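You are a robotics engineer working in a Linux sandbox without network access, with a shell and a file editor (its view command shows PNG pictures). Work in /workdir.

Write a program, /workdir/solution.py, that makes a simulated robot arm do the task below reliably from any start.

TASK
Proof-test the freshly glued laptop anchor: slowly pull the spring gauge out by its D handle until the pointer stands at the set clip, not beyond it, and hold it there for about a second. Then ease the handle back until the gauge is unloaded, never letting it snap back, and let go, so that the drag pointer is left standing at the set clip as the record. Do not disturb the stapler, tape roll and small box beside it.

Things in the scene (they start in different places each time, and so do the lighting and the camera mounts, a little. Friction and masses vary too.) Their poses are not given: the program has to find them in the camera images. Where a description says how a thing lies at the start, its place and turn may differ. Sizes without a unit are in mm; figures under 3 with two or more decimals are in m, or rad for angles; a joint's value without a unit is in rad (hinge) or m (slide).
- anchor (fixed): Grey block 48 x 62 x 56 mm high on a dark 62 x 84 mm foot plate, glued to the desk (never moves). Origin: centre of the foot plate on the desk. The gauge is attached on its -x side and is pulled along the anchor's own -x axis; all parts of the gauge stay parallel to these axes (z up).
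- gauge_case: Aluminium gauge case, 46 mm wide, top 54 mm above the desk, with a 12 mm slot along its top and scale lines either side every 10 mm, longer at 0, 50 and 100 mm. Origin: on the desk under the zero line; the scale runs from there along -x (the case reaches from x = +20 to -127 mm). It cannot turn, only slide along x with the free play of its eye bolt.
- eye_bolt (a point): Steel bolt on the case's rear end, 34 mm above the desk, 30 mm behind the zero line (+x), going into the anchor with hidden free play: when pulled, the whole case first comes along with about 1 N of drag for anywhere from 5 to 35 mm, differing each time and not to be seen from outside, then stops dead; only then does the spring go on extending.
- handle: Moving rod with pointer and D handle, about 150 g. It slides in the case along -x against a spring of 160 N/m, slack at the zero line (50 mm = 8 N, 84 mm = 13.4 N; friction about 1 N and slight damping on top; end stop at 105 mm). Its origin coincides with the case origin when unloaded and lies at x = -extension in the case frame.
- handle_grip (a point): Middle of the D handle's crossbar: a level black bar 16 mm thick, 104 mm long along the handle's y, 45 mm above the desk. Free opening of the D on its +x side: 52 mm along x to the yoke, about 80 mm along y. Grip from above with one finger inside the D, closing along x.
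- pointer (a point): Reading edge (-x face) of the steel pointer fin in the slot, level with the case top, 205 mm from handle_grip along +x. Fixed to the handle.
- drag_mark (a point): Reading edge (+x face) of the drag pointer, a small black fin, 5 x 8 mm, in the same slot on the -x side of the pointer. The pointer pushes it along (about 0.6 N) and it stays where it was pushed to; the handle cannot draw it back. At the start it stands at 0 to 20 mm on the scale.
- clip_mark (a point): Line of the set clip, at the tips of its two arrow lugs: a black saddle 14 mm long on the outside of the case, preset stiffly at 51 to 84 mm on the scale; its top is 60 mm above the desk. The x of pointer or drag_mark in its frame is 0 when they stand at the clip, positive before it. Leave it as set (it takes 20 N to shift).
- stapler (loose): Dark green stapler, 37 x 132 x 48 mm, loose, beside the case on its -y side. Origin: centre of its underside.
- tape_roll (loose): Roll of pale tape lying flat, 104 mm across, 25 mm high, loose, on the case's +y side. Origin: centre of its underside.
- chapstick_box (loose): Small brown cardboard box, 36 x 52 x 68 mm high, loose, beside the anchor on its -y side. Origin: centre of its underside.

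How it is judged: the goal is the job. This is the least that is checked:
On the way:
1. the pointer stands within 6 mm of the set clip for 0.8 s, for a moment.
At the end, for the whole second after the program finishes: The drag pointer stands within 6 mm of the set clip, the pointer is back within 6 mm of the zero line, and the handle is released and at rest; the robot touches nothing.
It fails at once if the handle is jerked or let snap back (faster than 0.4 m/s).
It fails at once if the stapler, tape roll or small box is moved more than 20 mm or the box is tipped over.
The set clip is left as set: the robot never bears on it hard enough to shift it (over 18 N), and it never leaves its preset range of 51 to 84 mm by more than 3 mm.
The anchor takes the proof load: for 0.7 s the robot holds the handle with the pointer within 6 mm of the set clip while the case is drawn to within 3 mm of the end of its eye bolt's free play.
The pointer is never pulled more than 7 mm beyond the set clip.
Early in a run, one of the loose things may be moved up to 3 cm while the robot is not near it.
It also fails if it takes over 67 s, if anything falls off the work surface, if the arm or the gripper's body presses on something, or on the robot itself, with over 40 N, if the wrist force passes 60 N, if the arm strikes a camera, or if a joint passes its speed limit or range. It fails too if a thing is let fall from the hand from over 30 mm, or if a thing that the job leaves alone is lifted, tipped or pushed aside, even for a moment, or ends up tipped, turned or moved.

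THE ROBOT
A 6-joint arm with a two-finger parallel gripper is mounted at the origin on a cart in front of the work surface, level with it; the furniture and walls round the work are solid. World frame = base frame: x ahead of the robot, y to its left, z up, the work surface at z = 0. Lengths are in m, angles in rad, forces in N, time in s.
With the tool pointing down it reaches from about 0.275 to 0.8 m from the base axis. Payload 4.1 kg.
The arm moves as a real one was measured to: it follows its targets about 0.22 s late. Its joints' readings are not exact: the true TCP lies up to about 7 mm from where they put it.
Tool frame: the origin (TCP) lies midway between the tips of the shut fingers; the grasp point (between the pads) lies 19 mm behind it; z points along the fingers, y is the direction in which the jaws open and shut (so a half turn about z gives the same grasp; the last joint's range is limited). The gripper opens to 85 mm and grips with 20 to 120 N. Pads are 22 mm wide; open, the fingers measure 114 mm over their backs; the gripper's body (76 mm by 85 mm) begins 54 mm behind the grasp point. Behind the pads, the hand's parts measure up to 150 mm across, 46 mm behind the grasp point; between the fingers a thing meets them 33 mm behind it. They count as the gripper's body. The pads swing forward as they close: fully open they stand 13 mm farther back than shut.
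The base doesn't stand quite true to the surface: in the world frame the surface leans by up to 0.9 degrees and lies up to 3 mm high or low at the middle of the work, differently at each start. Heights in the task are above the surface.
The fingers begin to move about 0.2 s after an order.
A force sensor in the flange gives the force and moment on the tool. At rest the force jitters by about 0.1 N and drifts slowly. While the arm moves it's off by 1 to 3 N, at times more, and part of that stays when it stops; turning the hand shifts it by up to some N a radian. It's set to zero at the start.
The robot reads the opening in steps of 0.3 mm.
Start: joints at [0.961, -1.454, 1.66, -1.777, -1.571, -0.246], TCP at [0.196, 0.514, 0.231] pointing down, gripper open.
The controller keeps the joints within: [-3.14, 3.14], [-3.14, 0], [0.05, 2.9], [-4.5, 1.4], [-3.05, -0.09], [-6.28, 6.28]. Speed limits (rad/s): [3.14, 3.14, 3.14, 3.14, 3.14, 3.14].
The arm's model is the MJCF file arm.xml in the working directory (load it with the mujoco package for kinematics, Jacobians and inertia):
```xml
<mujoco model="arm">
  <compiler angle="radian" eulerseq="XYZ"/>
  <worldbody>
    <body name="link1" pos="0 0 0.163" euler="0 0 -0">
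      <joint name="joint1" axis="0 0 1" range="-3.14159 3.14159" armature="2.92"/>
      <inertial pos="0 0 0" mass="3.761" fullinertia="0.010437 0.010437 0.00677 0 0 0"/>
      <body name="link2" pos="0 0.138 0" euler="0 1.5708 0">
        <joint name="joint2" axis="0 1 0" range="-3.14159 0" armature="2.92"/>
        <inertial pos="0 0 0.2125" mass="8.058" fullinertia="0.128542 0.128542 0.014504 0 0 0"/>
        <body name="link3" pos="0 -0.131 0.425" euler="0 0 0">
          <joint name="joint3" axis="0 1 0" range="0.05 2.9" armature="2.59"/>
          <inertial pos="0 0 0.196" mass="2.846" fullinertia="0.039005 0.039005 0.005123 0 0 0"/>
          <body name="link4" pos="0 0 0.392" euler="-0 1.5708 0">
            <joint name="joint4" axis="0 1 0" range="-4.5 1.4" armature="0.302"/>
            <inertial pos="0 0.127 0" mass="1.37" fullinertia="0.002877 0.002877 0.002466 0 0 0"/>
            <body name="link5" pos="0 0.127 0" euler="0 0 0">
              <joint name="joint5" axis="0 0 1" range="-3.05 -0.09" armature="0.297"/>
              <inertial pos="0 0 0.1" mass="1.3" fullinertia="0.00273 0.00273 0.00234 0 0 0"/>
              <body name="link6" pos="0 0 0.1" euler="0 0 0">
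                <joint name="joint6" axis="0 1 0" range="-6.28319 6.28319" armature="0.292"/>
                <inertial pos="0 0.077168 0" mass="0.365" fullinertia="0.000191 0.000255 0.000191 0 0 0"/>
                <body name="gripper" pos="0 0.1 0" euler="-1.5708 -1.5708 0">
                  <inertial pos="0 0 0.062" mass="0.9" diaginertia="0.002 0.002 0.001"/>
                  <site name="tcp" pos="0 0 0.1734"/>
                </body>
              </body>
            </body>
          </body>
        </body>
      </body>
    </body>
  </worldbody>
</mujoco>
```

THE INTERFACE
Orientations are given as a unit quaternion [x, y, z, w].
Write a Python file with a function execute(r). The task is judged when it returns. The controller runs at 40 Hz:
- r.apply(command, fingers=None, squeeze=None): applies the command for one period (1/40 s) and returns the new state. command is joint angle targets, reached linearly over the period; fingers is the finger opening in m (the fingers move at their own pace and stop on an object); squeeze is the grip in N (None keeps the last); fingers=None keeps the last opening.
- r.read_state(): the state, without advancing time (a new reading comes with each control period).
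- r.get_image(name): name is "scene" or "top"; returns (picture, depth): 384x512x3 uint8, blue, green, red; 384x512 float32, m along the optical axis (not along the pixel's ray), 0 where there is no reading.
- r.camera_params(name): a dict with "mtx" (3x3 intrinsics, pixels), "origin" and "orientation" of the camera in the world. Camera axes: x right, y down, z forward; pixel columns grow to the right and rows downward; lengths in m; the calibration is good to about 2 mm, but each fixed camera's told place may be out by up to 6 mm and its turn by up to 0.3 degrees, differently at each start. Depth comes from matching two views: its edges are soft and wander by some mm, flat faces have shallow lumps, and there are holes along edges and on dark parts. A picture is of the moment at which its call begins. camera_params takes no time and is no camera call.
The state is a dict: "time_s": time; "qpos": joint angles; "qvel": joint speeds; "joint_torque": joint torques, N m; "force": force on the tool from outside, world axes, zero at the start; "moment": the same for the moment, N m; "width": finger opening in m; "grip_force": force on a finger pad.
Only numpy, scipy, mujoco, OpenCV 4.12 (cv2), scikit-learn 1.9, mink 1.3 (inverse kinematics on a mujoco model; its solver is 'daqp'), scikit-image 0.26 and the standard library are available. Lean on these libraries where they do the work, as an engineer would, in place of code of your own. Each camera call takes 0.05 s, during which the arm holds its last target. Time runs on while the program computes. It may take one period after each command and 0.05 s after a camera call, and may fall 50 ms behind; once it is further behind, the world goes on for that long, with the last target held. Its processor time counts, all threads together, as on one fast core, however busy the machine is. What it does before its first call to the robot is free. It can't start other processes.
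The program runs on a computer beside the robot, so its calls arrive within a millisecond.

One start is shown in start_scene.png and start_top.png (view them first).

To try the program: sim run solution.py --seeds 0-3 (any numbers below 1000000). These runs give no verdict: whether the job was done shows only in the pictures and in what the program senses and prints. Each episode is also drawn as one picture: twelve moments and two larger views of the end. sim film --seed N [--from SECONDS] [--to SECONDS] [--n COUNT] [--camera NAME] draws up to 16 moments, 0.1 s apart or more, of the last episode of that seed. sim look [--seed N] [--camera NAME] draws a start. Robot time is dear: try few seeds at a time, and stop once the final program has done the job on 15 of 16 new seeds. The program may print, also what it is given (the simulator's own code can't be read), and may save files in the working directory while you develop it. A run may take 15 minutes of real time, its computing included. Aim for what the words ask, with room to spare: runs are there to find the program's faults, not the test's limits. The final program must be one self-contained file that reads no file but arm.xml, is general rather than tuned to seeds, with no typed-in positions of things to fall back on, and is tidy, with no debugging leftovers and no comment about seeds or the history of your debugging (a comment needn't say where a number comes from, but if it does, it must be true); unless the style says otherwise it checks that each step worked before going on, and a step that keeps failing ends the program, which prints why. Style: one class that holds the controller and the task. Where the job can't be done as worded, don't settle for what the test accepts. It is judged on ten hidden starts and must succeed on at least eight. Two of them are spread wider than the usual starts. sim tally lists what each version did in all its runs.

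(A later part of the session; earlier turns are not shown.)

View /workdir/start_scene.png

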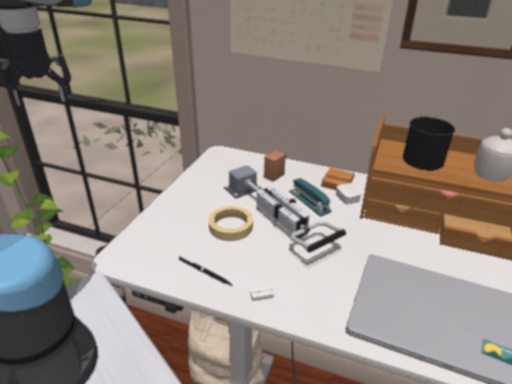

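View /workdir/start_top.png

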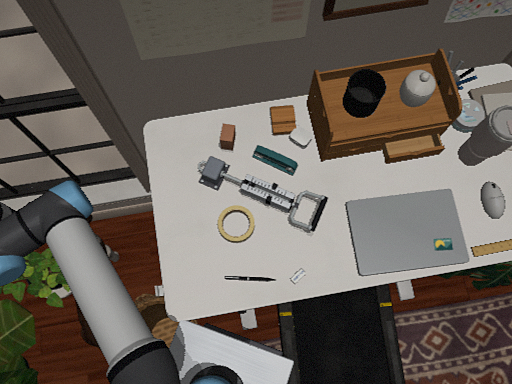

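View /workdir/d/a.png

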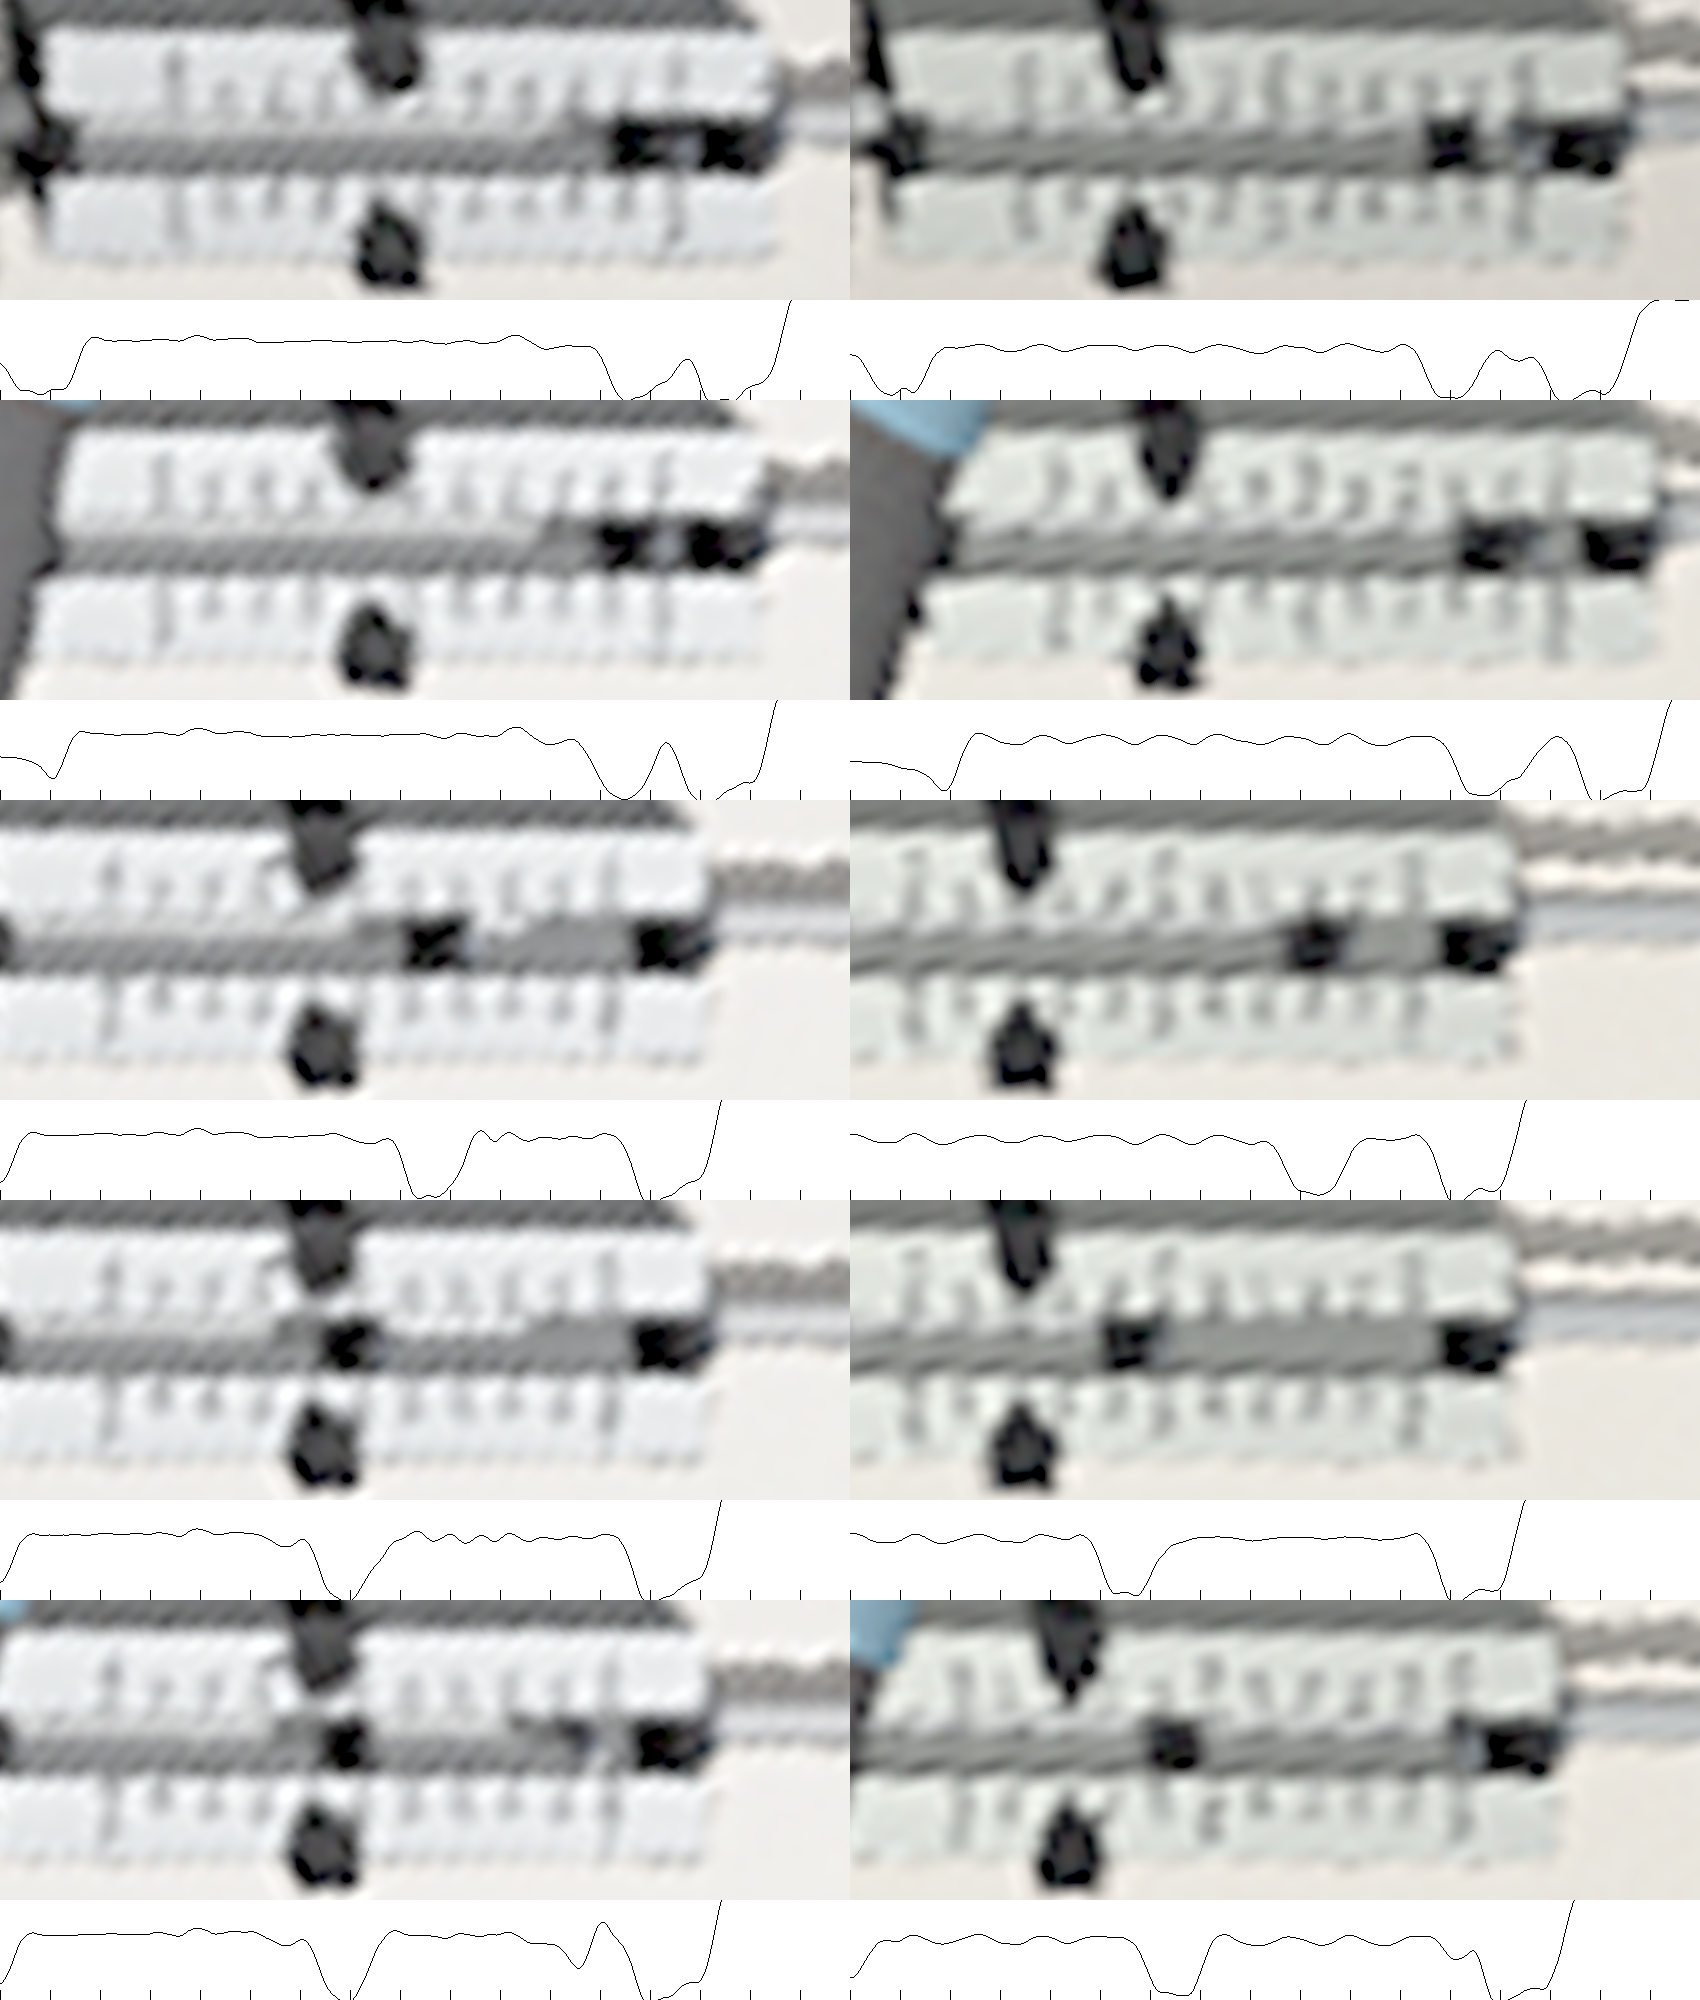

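```bash
cd /workdir; cat > solution.py <<'E'
"""Proof-test a glued anchor: pull a spring gauge to its set clip, hold, ease back, let go.

Positions on the gauge are given in the gauge frame: origin on the desk under the middle of the
handle's crossbar as first seen, x towards the anchor, z up. "Travel" is the distance by which
the handle has been drawn out along -x. Units are m, rad, N and s.
"""
import cv2
import mink
import mujoco
import numpy as np
from scipy.ndimage import uniform_filter1d
from scipy.spatial.transform import Rotation, Slerp

PERIOD = 1 / 40
SETTLE = 0.45           # the arm follows its targets late
UP = np.array([0.0, 0.0, 1.0])

# The gauge.
BAR_THICKNESS, BAR_LENGTH, BAR_HEIGHT = 0.016, 0.104, 0.045
BAR_TO_POINTER = 0.205
CASE_HEIGHT, LUG_HEIGHT = 0.054, 0.058
CLIP_RANGE = (0.051, 0.084)
MAX_PLAY = 0.035
LUG_LENGTH, DRAG_LENGTH = 0.012, 0.010      # as they appear in the top picture
GRID = 0.0005                               # pixel size of the rectified views

# The hand.
TRANSIT_HEIGHT, HOVER_HEIGHT, GRIP_HEIGHT = 0.23, 0.08, 0.028
OPENING = 0.054         # puts the inner finger in the middle of the D
SQUEEZE = 30.0
TOUCH_MOMENT = 0.10     # N m at the wrist, about 0.4 N at the pads
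BUMP_FORCE, MAX_FORCE = 7.0, 28.0

# The test.
PULL_SPEED = 0.02
SHORT_OF_CLIP = 0.001   # aim just before the clip, so as not to pass it
HOLD_TIME = 1.0


class StepFailed(Exception):
    """A step of the task did not work."""


class ProofTest:
    """Arm controller, top-camera measurements and the steps of the task."""

    def __init__(self, robot):
        model = mujoco.MjModel.from_xml_path("arm.xml")
        self.commanded = mink.Configuration(model)
        self.measured = mink.Configuration(model)
        self.tcp_task = mink.FrameTask("tcp", "site", position_cost=1.0, orientation_cost=1.0)
        self.limits = [mink.ConfigurationLimit(model)]

        self.robot = robot
        self.camera = robot.camera_params("top")
        self.camera_axes = Rotation.from_quat(self.camera["orientation"]).as_matrix()
        self.states = [robot.read_state()]
        self.commanded.update(self.states[-1]["qpos"])
        start = self.commanded.get_transform_frame_to_world("tcp", "site")
        self.position = self.home = start.translation()
        self.rotation = Rotation.from_matrix(start.rotation().as_matrix())
        self.opening = self.states[-1]["width"]
        self.tare()

        self.desk = None        # (a, b, c) of the desk plane z = a x + b y + c
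        self.origin = None      # of the gauge frame, world x and y
        self.yaw = None         # of the gauge frame
        self.clip = None        # setting of the clip on the scale
        self.bar_rest = None    # where the arm felt the untouched bar, along the gauge's x
        self.case_shift = 0.0   # how far the case has come along with the handle
        self.holding = False

    # ---------------------------------------------------------------- arm

    def step(self, position, rotation):
        """Command one period towards a TCP pose."""
        self.tcp_task.set_target(mink.SE3.from_rotation_and_translation(
            mink.SO3.from_matrix(rotation.as_matrix()), position))
        for _ in range(2):
            velocity = mink.solve_ik(self.commanded, [self.tcp_task], 1.0, "daqp",
                                     damping=1e-6, limits=self.limits)
            self.commanded.integrate_inplace(velocity, 1.0)
        if np.linalg.norm(self.tcp_task.compute_error(self.commanded)) > 0.002:
            raise StepFailed("the pose asked for is out of the arm's reach")
        self.position, self.rotation = position, rotation
        state = self.robot.apply(self.commanded.q, fingers=self.opening, squeeze=SQUEEZE)
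        self.states = self.states[-9:] + [state]

    def move(self, goal, speed, rotation=None, until=None):
        """Move in a line at a mean speed and settle. True if `until` ended the move early."""
        start = self.position
        rotation = self.rotation if rotation is None else rotation
        turn = Slerp([0, 1], Rotation.concatenate([self.rotation, rotation]))
        duration = max(np.linalg.norm(goal - start) / speed,
                       (rotation * self.rotation.inv()).magnitude(), 0.5)
        steps = round(duration / PERIOD)
        # Trapezoidal speed profile, then the wait for the arm to catch up.
        pace = np.minimum(np.minimum(np.arange(steps), np.arange(steps)[::-1]) + 1, 16)
        shares = np.r_[np.cumsum(pace) / pace.sum(), np.ones(round(SETTLE / PERIOD))]
        for share in shares:
            self.step(start + share * (goal - start), turn(share))
            if until is not None and until():
                return True
        return False

    def wait(self, duration):
        for _ in range(round(duration / PERIOD)):
            self.step(self.position, self.rotation)

    def set_fingers(self, opening, duration):
        """Bring the fingers gradually to an opening."""
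        for self.opening in np.linspace(self.opening, opening, round(duration / PERIOD)):
            self.step(self.position, self.rotation)
        self.wait(SETTLE)

    def tcp(self):
        """TCP position from the joint readings."""
        self.measured.update(self.states[-1]["qpos"])
        return self.measured.get_transform_frame_to_world("tcp", "site").translation()

    def tare(self):
        self.zero = {key: np.mean([s[key] for s in self.states], axis=0)
                     for key in ("force", "moment")}

    def felt(self, key):
        """Lightly smoothed wrist "force" or "moment" since the last tare."""
        return np.mean([s[key] for s in self.states[-3:]], axis=0) - self.zero[key]

    def bumped(self):
        return np.linalg.norm(self.felt("force")) > BUMP_FORCE

    def overloaded(self):
        return np.linalg.norm(self.felt("force")) > MAX_FORCE

    def pull_moment(self):
        """Wrist moment from resistance to pulling; far steadier than the force reading."""
        return self.felt("moment") @ np.cross(self.axis, UP)

    # ---------------------------------------------------------------- camera

    @property
    def axis(self):
        """The gauge frame's x in the world."""
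        return np.array([np.cos(self.yaw), np.sin(self.yaw), 0.0])

    def photograph(self, frames=3):
        """Mean grey picture and depth of a few frames from the top camera."""
        pictures, depths = zip(*(self.robot.get_image("top") for _ in range(frames)))
        depth = np.sum(depths, axis=0) / np.maximum(np.count_nonzero(depths, axis=0), 1)
        return np.mean(pictures, axis=(0, 3), dtype=np.float32), depth

    def sample(self, image, x, y, height):
        """Values of an image at world points that lie a height above the desk."""
        z = self.desk[0] * x + self.desk[1] * y + self.desk[2] + height
        rays = (np.dstack([x, y, z]) - self.camera["origin"]) @ self.camera_axes
        pixels = rays @ self.camera["mtx"].T
        return cv2.remap(image, np.float32(pixels[..., :2] / pixels[..., 2:]), None,
                         cv2.INTER_LINEAR)

    def rectify(self, image, x_range, y_range, height, turn=0.0):
        """View of a level patch of the gauge frame; rows run along y, columns along x."""
        x, y = np.meshgrid(np.arange(*x_range, GRID), np.arange(*y_range, GRID))
        cos, sin = np.cos(self.yaw + turn), np.sin(self.yaw + turn)
        return self.sample(image, self.origin[0] + cos * x - sin * y,
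                           self.origin[1] + sin * x + cos * y, height)

    def find_dark(self, grey, name, length, centres, across, height, along_x=True):
        """Both edges of a dark part of about a given length, centred within a range."""
        flank = 0.005
        span = (centres[0] - length / 2 - 2 * flank, centres[1] + length / 2 + 2 * flank)
        if along_x:
            profile = self.rectify(grey, span, across, height).mean(axis=0)
        else:
            profile = self.rectify(grey, across, span, height).mean(axis=1)
        reach = round((length / 2 + 0.7 * flank) / GRID)
        inside = uniform_filter1d(profile, round(0.7 * length / GRID))
        beside = uniform_filter1d(profile, round(flank / GRID))
        index = np.arange(reach, len(profile) - reach)
        contrast = np.minimum(beside[index - reach], beside[index + reach]) - inside[index]
        middle = index[contrast.argmax()]
        if contrast.max() < max(10.0, 0.25 * inside[middle]):
            raise StepFailed(f"the {name} cannot be seen")
        edges = []
        for side in (-1, 1):
            level = (inside[middle] + beside[middle + side * reach]) / 2
            crossings = np.flatnonzero(np.diff(np.int8(profile > level)) == side) + 0.5
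            nearest = crossings[np.abs(crossings - middle - side * length / 2 / GRID).argmin()]
            edges.append(span[0] + nearest * GRID)
        return np.array(edges)

    def fit_desk(self, depth):
        """Fit the desk plane and return each pixel's height above it."""
        rows, columns = np.indices(depth.shape)
        rays = np.dstack([columns, rows, np.ones_like(rows)]) @ np.linalg.inv(self.camera["mtx"]).T
        points = (rays * depth[..., None]) @ self.camera_axes.T + self.camera["origin"]
        radius = np.hypot(points[..., 0], points[..., 1])
        near = points[(radius > 0.3) & (radius < 0.85) & (points[..., 0] > 0.2)
                      & (np.abs(points[..., 2]) < 0.03)]
        if len(near) < 1000:
            raise StepFailed("the desk cannot be seen")
        counts, levels = np.histogram(near[:, 2], 30)
        self.desk = np.array([0.0, 0.0, levels[counts.argmax()]])
        terms = np.c_[near[:, :2], np.ones(len(near))]
        for band in (0.008, 0.006, 0.005, 0.004, 0.004):
            inliers = np.abs(terms @ self.desk - near[:, 2]) < band
            self.desk = np.linalg.lstsq(terms[inliers], near[inliers, 2], rcond=None)[0]
        heights = points[..., 2] - points[..., :2] @ self.desk[:2] - self.desk[2]
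        return np.float32(np.where(depth > 0, heights, 0.0))

    def match_outline(self, heights):
        """Place the gauge frame roughly by matching the relief of handle and case."""
        cell, half, middle = 0.004, 38, 0.105
        xs, ys = np.arange(0.1, 1.0, cell), np.arange(-0.7, 0.7, cell)
        relief = self.sample(heights, *np.meshgrid(xs, ys, indexing="ij"), 0.05).clip(-0.02, 0.09)
        dx, dy = (np.indices((2 * half + 1, 2 * half + 1)) - half) * cell
        matches = []
        for yaw in np.radians(np.arange(0, 360, 4)):
            cos, sin = np.cos(yaw), np.sin(yaw)
            x, y = cos * dx + sin * dy + middle, np.abs(cos * dy - sin * dx)
            model = np.zeros(x.shape, np.float32)
            model[(x > 0) & (x < 0.07) & (y < 0.05) & ((x > 0.06) | (y > 0.04))] = 0.03
            model[(np.abs(x) < BAR_THICKNESS / 2) & (y < BAR_LENGTH / 2)] = BAR_HEIGHT
            model[(x > 0.078) & (x < 0.225) & (y < 0.023)] = CASE_HEIGHT
            mask = np.float32((x > -0.03) & (x < 0.235) & (y < np.where(x < 0.08, 0.068, 0.04)))
            error = cv2.matchTemplate(relief, cv2.GaussianBlur(model, (0, 0), 1), cv2.TM_SQDIFF,
                                      mask=mask) / mask.sum()
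            i, j = np.unravel_index(error.argmin(), error.shape)
            matches.append((error[i, j], yaw, xs[i + half] - middle * cos,
                            ys[j + half] - middle * sin))
        error, self.yaw, *origin = min(matches)
        self.origin = np.array(origin)
        if error > 0.015 ** 2:
            raise StepFailed("nothing on the desk has the gauge's outline")

    def find_bar(self, grey, centres):
        """x of the crossbar's middle."""
        return self.find_dark(grey, "crossbar", BAR_THICKNESS, centres, (-0.03, 0.03),
                              BAR_HEIGHT).mean()

    def find_clip(self, grey, centres):
        """x of the set clip's line, from its two lugs."""
        lugs = [self.find_dark(grey, "set clip", LUG_LENGTH, centres, across, LUG_HEIGHT).mean()
                for across in ((-0.023, -0.015), (0.015, 0.023))]
        if abs(lugs[0] - lugs[1]) > 0.004:
            raise StepFailed("the set clip's two lugs do not line up")
        return np.mean(lugs)

    def find_drag_mark(self, grey, expected):
        """x of the drag pointer's reading edge."""
        centre = expected - DRAG_LENGTH / 2
        return self.find_dark(grey, "drag pointer", DRAG_LENGTH, (centre - 0.01, centre + 0.01),
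                              (-0.003, 0.003), CASE_HEIGHT)[1]

    def find_case(self, grey):
        """Update the case's shift and return the x of the clip."""
        start = BAR_TO_POINTER - self.clip
        clip_x = self.find_clip(grey, (start - MAX_PLAY, start + 0.005))
        self.case_shift = start - clip_x
        return clip_x

    def retry(self, action, tries=3):
        """Run an action that may be repeated without harm."""
        for _ in range(tries - 1):
            try:
                return action()
            except StepFailed as failure:
                print(f"Trying again: {failure}.")
                self.wait(0.3)
        return action()

    # ---------------------------------------------------------------- task

    def survey(self):
        """Find the gauge and read the clip's setting."""
        grey, depth = self.photograph(4)
        self.match_outline(self.fit_desk(depth))

        # Along the true axis the case's long edges add up to the sharpest cross-section.
        turns = np.radians(np.arange(-5, 5, 0.1))
        sections = [self.rectify(grey, (0.09, 0.218), (-0.045, 0.045), CASE_HEIGHT, turn).mean(1)
                    for turn in turns]
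        self.yaw += turns[np.square(np.diff(sections)).sum(axis=1).argmax()]

        self.origin += self.find_bar(grey, (-0.012, 0.012)) * self.axis[:2]
        ends = self.find_dark(grey, "crossbar", BAR_LENGTH, (-0.015, 0.015), (-0.004, 0.004),
                              BAR_HEIGHT, along_x=False)
        self.origin += ends.mean() * np.cross(UP, self.axis)[:2]

        nearest, farthest = BAR_TO_POINTER - CLIP_RANGE[1], BAR_TO_POINTER - CLIP_RANGE[0]
        self.clip = BAR_TO_POINTER - self.find_clip(grey, (nearest - 0.003, farthest + 0.003))
        print(f"The clip is set at {self.clip * 1000:.1f} mm.")

    def reach_into_handle(self):
        """Lower the open fingers either side of the crossbar."""
        # Of the two equal grasps, take the one that turns the last joint least.
        swing = np.arctan2(*self.origin[::-1]) - np.arctan2(self.home[1], self.home[0])
        jaws = (Rotation.from_rotvec(swing * UP) * self.rotation).apply([0, 1, 0])
        jaws = np.copysign(1, jaws @ self.axis) * self.axis
        grasp = Rotation.from_matrix(np.c_[np.cross(jaws, -UP), jaws, -UP])
        self.opening = OPENING
        self.move(np.r_[self.origin, TRANSIT_HEIGHT], 0.25, grasp)
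        self.move(np.r_[self.origin, HOVER_HEIGHT], 0.15)

        for offset in (0.0, -0.012, 0.012):
            spot = self.origin + offset * self.axis[:2]
            if offset:
                self.move(np.r_[spot, HOVER_HEIGHT], 0.05)
            self.tare()
            if not self.move(np.r_[spot, GRIP_HEIGHT], 0.03, until=self.bumped):
                return
            print("A finger met something on the way down.")
            self.move(np.r_[spot, HOVER_HEIGHT], 0.08)
        raise StepFailed("the fingers do not fit round the crossbar")

    def grip_handle(self):
        """Feel for the crossbar with the inner finger, centre the hand on it and close."""
        self.tare()
        clearance = (self.states[-1]["width"] - BAR_THICKNESS) / 2
        if not self.move(self.position - (2 * clearance + 0.005) * self.axis, 0.011,
                         until=lambda: self.pull_moment() > TOUCH_MOMENT):
            raise StepFailed("the inner finger did not meet the crossbar")
        self.bar_rest = self.tcp() @ self.axis + clearance
        self.move(self.handle_at(0.002), 0.03)
        self.set_fingers(0.0, 1.2)
        self.holding = True
        self.check_grip()

    def check_grip(self):
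        state = self.states[-1]
        if abs(state["width"] - BAR_THICKNESS) > 0.005 or state["grip_force"] < 5.0:
            raise StepFailed("the crossbar is not between the pads")

    def travel(self):
        return self.bar_rest - self.tcp() @ self.axis

    def handle_at(self, travel):
        """The TCP target at which the gripped handle has a given travel."""
        return self.position + (self.bar_rest - travel - self.position @ self.axis) * self.axis

    def draw_to(self, travel):
        if self.move(self.handle_at(travel), PULL_SPEED, until=self.overloaded):
            raise StepFailed("the handle resists more than the spring can")
        self.check_grip()

    def read_gap(self):
        """How far the pointer stands before the clip, by the drag pointer that it pushes."""
        grey, _ = self.photograph()
        clip_x = self.find_case(grey)
        return self.find_drag_mark(grey, BAR_TO_POINTER - self.travel()) - clip_x

    def pull_to_clip(self):
        """Draw the handle out in stages, looking at the gauge after each."""
        # This first travel takes up any free play and cannot bring the pointer to the clip.
        self.draw_to(self.clip - 0.004)
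        self.retry(lambda: self.find_case(self.photograph()[0]))
        print(f"The free play is {self.case_shift * 1000:.1f} mm.")

        # Estimates of the travel that brings the pointer to the clip: one reckoned, others seen.
        goals = [self.clip + self.case_shift]
        for margin in (0.012, 0.008, 0.005):
            self.draw_to(max(np.median(goals) - margin, self.travel()))
            goals.append(self.retry(self.read_gap) + self.travel())

        goal = np.median(goals)
        for _ in range(3):
            self.draw_to(goal - SHORT_OF_CLIP)
            gap = self.retry(self.read_gap)
            if gap < 0.003:
                print(f"The pointer stands {gap * 1000:.1f} mm before the clip.")
                return
            goal += gap - 2 * SHORT_OF_CLIP
        raise StepFailed("the pointer does not come up to the clip")

    def hold(self):
        self.wait(HOLD_TIME)
        self.check_grip()

    def ease_back(self):
        """Return the handle until the spring is slack."""
        self.move(self.handle_at(self.case_shift - 0.001), PULL_SPEED, until=self.overloaded)

    def check_unloaded(self):
        """Confirm the pointer is at zero; push on if the case slid back ahead of the handle."""
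        for _ in range(5):
            self.retry(lambda: self.find_case(self.photograph()[0]))
            if self.travel() - self.case_shift < 0.0035:
                return
            self.move(self.position + 0.008 * self.axis, 0.01, until=self.bumped)
        raise StepFailed("the pointer does not return to zero")

    def let_go(self):
        self.set_fingers(OPENING, 0.8)
        if self.states[-1]["width"] < OPENING - 0.005:
            raise StepFailed("the fingers did not open")
        self.holding = False
        self.move(np.r_[self.position[:2], TRANSIT_HEIGHT], 0.12)

    def read_record(self):
        """With the arm out of the view, read where the two pointers were left."""
        grey, _ = self.photograph()
        clip_x = self.find_case(grey)
        gap = self.find_drag_mark(grey, clip_x) - clip_x
        bar_x = self.find_bar(grey, (-self.case_shift - 0.01, -self.case_shift + 0.01))
        extension = -bar_x - self.case_shift
        print(f"Record: drag pointer {gap * 1000:.1f} mm before the clip, "
              f"pointer at {extension * 1000:.1f} mm.")
        return abs(gap) < 0.006 and abs(extension) < 0.006

    def run(self):
        try:
            self.retry(self.survey)
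            self.reach_into_handle()
            self.grip_handle()
            self.pull_to_clip()
            self.hold()
            self.ease_back()
            self.check_unloaded()
            self.let_go()
            self.move(self.home, 0.25)
            if not self.retry(self.read_record):
                raise StepFailed("the pointers were not left where they belong")
            print("Proof test done.")
        except StepFailed as failure:
            print(f"Stopped: {failure}.")
            if self.holding:
                self.ease_back()
                self.let_go()


def execute(r):
    ProofTest(r).run()
E
cat > devtail.py <<'E'


import pickle
class Spy:
    def __init__(s,r): s.r=r;s.st=[];s.im=[]
    def __getattr__(s,n): return getattr(s.r,n)
    def apply(s,*a,**k):
        x=s.r.apply(*a,**k);s.st.append(x);return x
class Dev(ProofTest):
    def photograph(s,frames=3):
        g,d=super().photograph(frames);s.robot.im.append((s.states[-1]['time_s'],g,d.astype('f4')));return g,d
    def read_gap(s):
        g=super().read_gap();t=s.travel();print('  t%.1f seen gap %.1f reckoned %.1f  moment-ext-gap %.1f shift %.1f F'%(s.states[-1]['time_s'],g*1e3,(s.clip+s.case_shift-t)*1e3,s.clip*1e3-(s.pull_moment()/.246-1.6)/.16,s.case_shift*1e3),np.round([s.felt('force')@v for v in (s.axis,np.cross(UP,s.axis),UP)],1));return g
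    def grip_handle(s):
        super().grip_handle();print('  origin',s.origin.round(3),'yaw %.1f'%np.degrees(s.yaw),'bar offset %.1f'%((s.bar_rest-s.origin@s.axis[:2])*1e3),'M %.2f'%s.pull_moment())
    def check_unloaded(s):
        super().check_unloaded();print('  ext %.1f M %.2f'%((s.travel()-s.case_shift)*1e3,s.pull_moment()))
def execute(r):
    p=Dev(Spy(r))
    try:p.run()
    finally:pickle.dump(dict(st=p.robot.st,im=p.robot.im,cam=p.camera,desk=p.desk,origin=p.origin,yaw=p.yaw,clip=p.clip,rest=p.bar_rest),open('d/r_%d.pkl'%(p.camera['origin'][0]*1e6),'wb'))
E
cat > off.py <<'E'
import pickle,glob,numpy as np,time
from solution import *
class Fake:
    def __init__(s,o):s.o=o;s.i=0
    def camera_params(s,n):return s.o['top_p']
    def read_state(s):return dict(qpos=np.array([0.961,-1.454,1.66,-1.777,-1.571,-0.246]),width=.085,force=np.zeros(3),moment=np.zeros(3))
    def get_image(s,n):s.i+=1;return s.o['top'][s.i%4]
for f in sorted(glob.glob('d/cap_*')):
    p=ProofTest(Fake(pickle.load(open(f,'rb'))));t=time.process_time();p.survey();print(p.origin,np.degrees(p.yaw),time.process_time()-t)
E
python off.py && cat solution.py devtail.py > dev.py && sim run dev.py --seeds 0-3
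```

```text
The clip is set at 79.3 mm.
[0.56817223 0.04616314] 96.59999999999998 0.5776182940000001
The clip is set at 67.1 mm.
[ 0.52116184 -0.02967731] 89.79999999999998 0.5577723140000002
The clip is set at 58.2 mm.
[ 0.50241411 -0.04841915] 80.69999999999997 0.5551515439999997
The clip is set at 71.1 mm.
[ 0.5223044  -0.00325106] 79.39999999999999 0.5557619429999998
seed 0: ran (33.18 s, 0.48 s of it while the program computed)
  peaks (forces smoothed over 0.04 s; joint_speed as a share of its limit): {'wrist_N': 12.24, 'joint_speed': 0.22}
  printed:
    The clip is set at 71.1 mm.
      origin [ 0.522 -0.003] yaw 79.4 bar offset -1.4 M 0.15
    The free play is 7.8 mm.
      t16.8 seen gap 12.7 reckoned 13.0  moment-ext-gap 22.1 shift 7.8 F [ 9.4 -0.6 -2.2]
      t17.9 seen gap 10.0 reckoned 9.3  moment-ext-gap 13.2 shift 7.8 F [10.7 -0.4 -2.7]
      t19.0 seen gap 6.5 reckoned 6.2  moment-ext-gap 10.0 shift 7.8 F [11.3 -0.7 -2.6]
      t20.1 seen gap 1.9 reckoned 2.2  moment-ext-gap 5.4 shift 7.8 F [12.3 -0.8 -2.1]
    The pointer stands 1.9 mm before the clip.
      ext -1.0 M 0.00
    Record: drag pointer 0.8 mm before the clip, pointer at 0.8 mm.
    Proof test done.
seed 1: ran (35.99 s, 0.52 s of it while the program computed)
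  peaks (forces smoothed over 0.04 s; joint_speed as a share of its limit): {'wrist_N': 13.19, 'joint_speed': 0.2}
  printed:
    The clip is set at 79.3 mm.
      origin [0.568 0.046] yaw 96.6 bar offset -9.9 M 0.15
    The free play is 22.4 mm.
      t18.1 seen gap 11.7 reckoned 13.5  moment-ext-gap 16.8 shift 22.4 F [11.6 -0.2 -2.1]
      t19.2 seen gap 8.6 reckoned 10.4  moment-ext-gap 13.8 shift 22.4 F [11.7 -0.3 -2.2]
      t20.3 seen gap 6.5 reckoned 8.3  moment-ext-gap 11.5 shift 22.4 F [12.1 -0.  -2.4]
      t21.4 seen gap 3.1 reckoned 4.4  moment-ext-gap 7.5 shift 22.4 F [12.7 -0.2 -2.4]
      t22.5 seen gap 2.0 reckoned 3.2  moment-ext-gap 6.2 shift 22.4 F [13.  -0.2 -2.2]
    The pointer stands 2.0 mm before the clip.
      ext -0.9 M -0.01
    Record: drag pointer 1.8 mm before the clip, pointer at 0.5 mm.
    Proof test done.
seed 2: ran (32.17 s, 0.45 s of it while the program computed)
  peaks (forces smoothed over 0.04 s; joint_speed as a share of its limit): {'wrist_N': 9.98, 'joint_speed': 0.23}
  printed:
    The clip is set at 58.2 mm.
      origin [ 0.502 -0.048] yaw 80.7 bar offset -2.9 M 0.15
    The free play is 13.0 mm.
      t16.4 seen gap 12.2 reckoned 12.9  moment-ext-gap 16.5 shift 13.0 F [ 8.6 -0.6 -1.9]
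      t17.5 seen gap 8.1 reckoned 9.3  moment-ext-gap 12.6 shift 13.0 F [ 9.  -0.4 -2.5]
      t18.6 seen gap 6.0 reckoned 6.8  moment-ext-gap 10.2 shift 13.0 F [ 9.8 -0.3 -2.2]
      t19.7 seen gap 2.6 reckoned 2.8  moment-ext-gap 6.0 shift 13.0 F [10.2 -0.4 -2.6]
    The pointer stands 2.6 mm before the clip.
      ext -0.8 M -0.01
    Record: drag pointer 0.8 mm before the clip, pointer at 0.3 mm.
    Proof test done.
seed 3: ran (32.78 s, 0.48 s of it while the program computed)
  peaks (forces smoothed over 0.04 s; joint_speed as a share of its limit): {'wrist_N': 11.41, 'joint_speed': 0.22}
  printed:
    The clip is set at 67.1 mm.
      origin [ 0.521 -0.03 ] yaw 89.8 bar offset 4.1 M 0.13
    The free play is 21.7 mm.
      t16.5 seen gap 14.4 reckoned 13.2  moment-ext-gap 17.3 shift 21.7 F [ 9.7 -0.3 -1.9]
      t17.6 seen gap 8.8 reckoned 8.6  moment-ext-gap 12.2 shift 21.7 F [10.8 -0.7 -2. ]
      t18.7 seen gap 8.2 reckoned 6.0  moment-ext-gap 9.7 shift 21.7 F [10.7 -1.1 -2.1]
      t19.8 seen gap 1.8 reckoned 1.6  moment-ext-gap 5.2 shift 21.7 F [11.4 -0.8 -2.2]
    The pointer stands 1.8 mm before the clip.
      ext -0.6 M -0.26
    Record: drag pointer 0.8 mm before the clip, pointer at -0.5 mm.
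    Proof test done.
seed 0 drawn, picture: /workdir/pics/film_10_0.png
seed 1 drawn, picture: /workdir/pics/film_10_1.png
seed 2 drawn, picture: /workdir/pics/film_10_2.png
seed 3 drawn, picture: /workdir/pics/film_10_3.png
4 run
```

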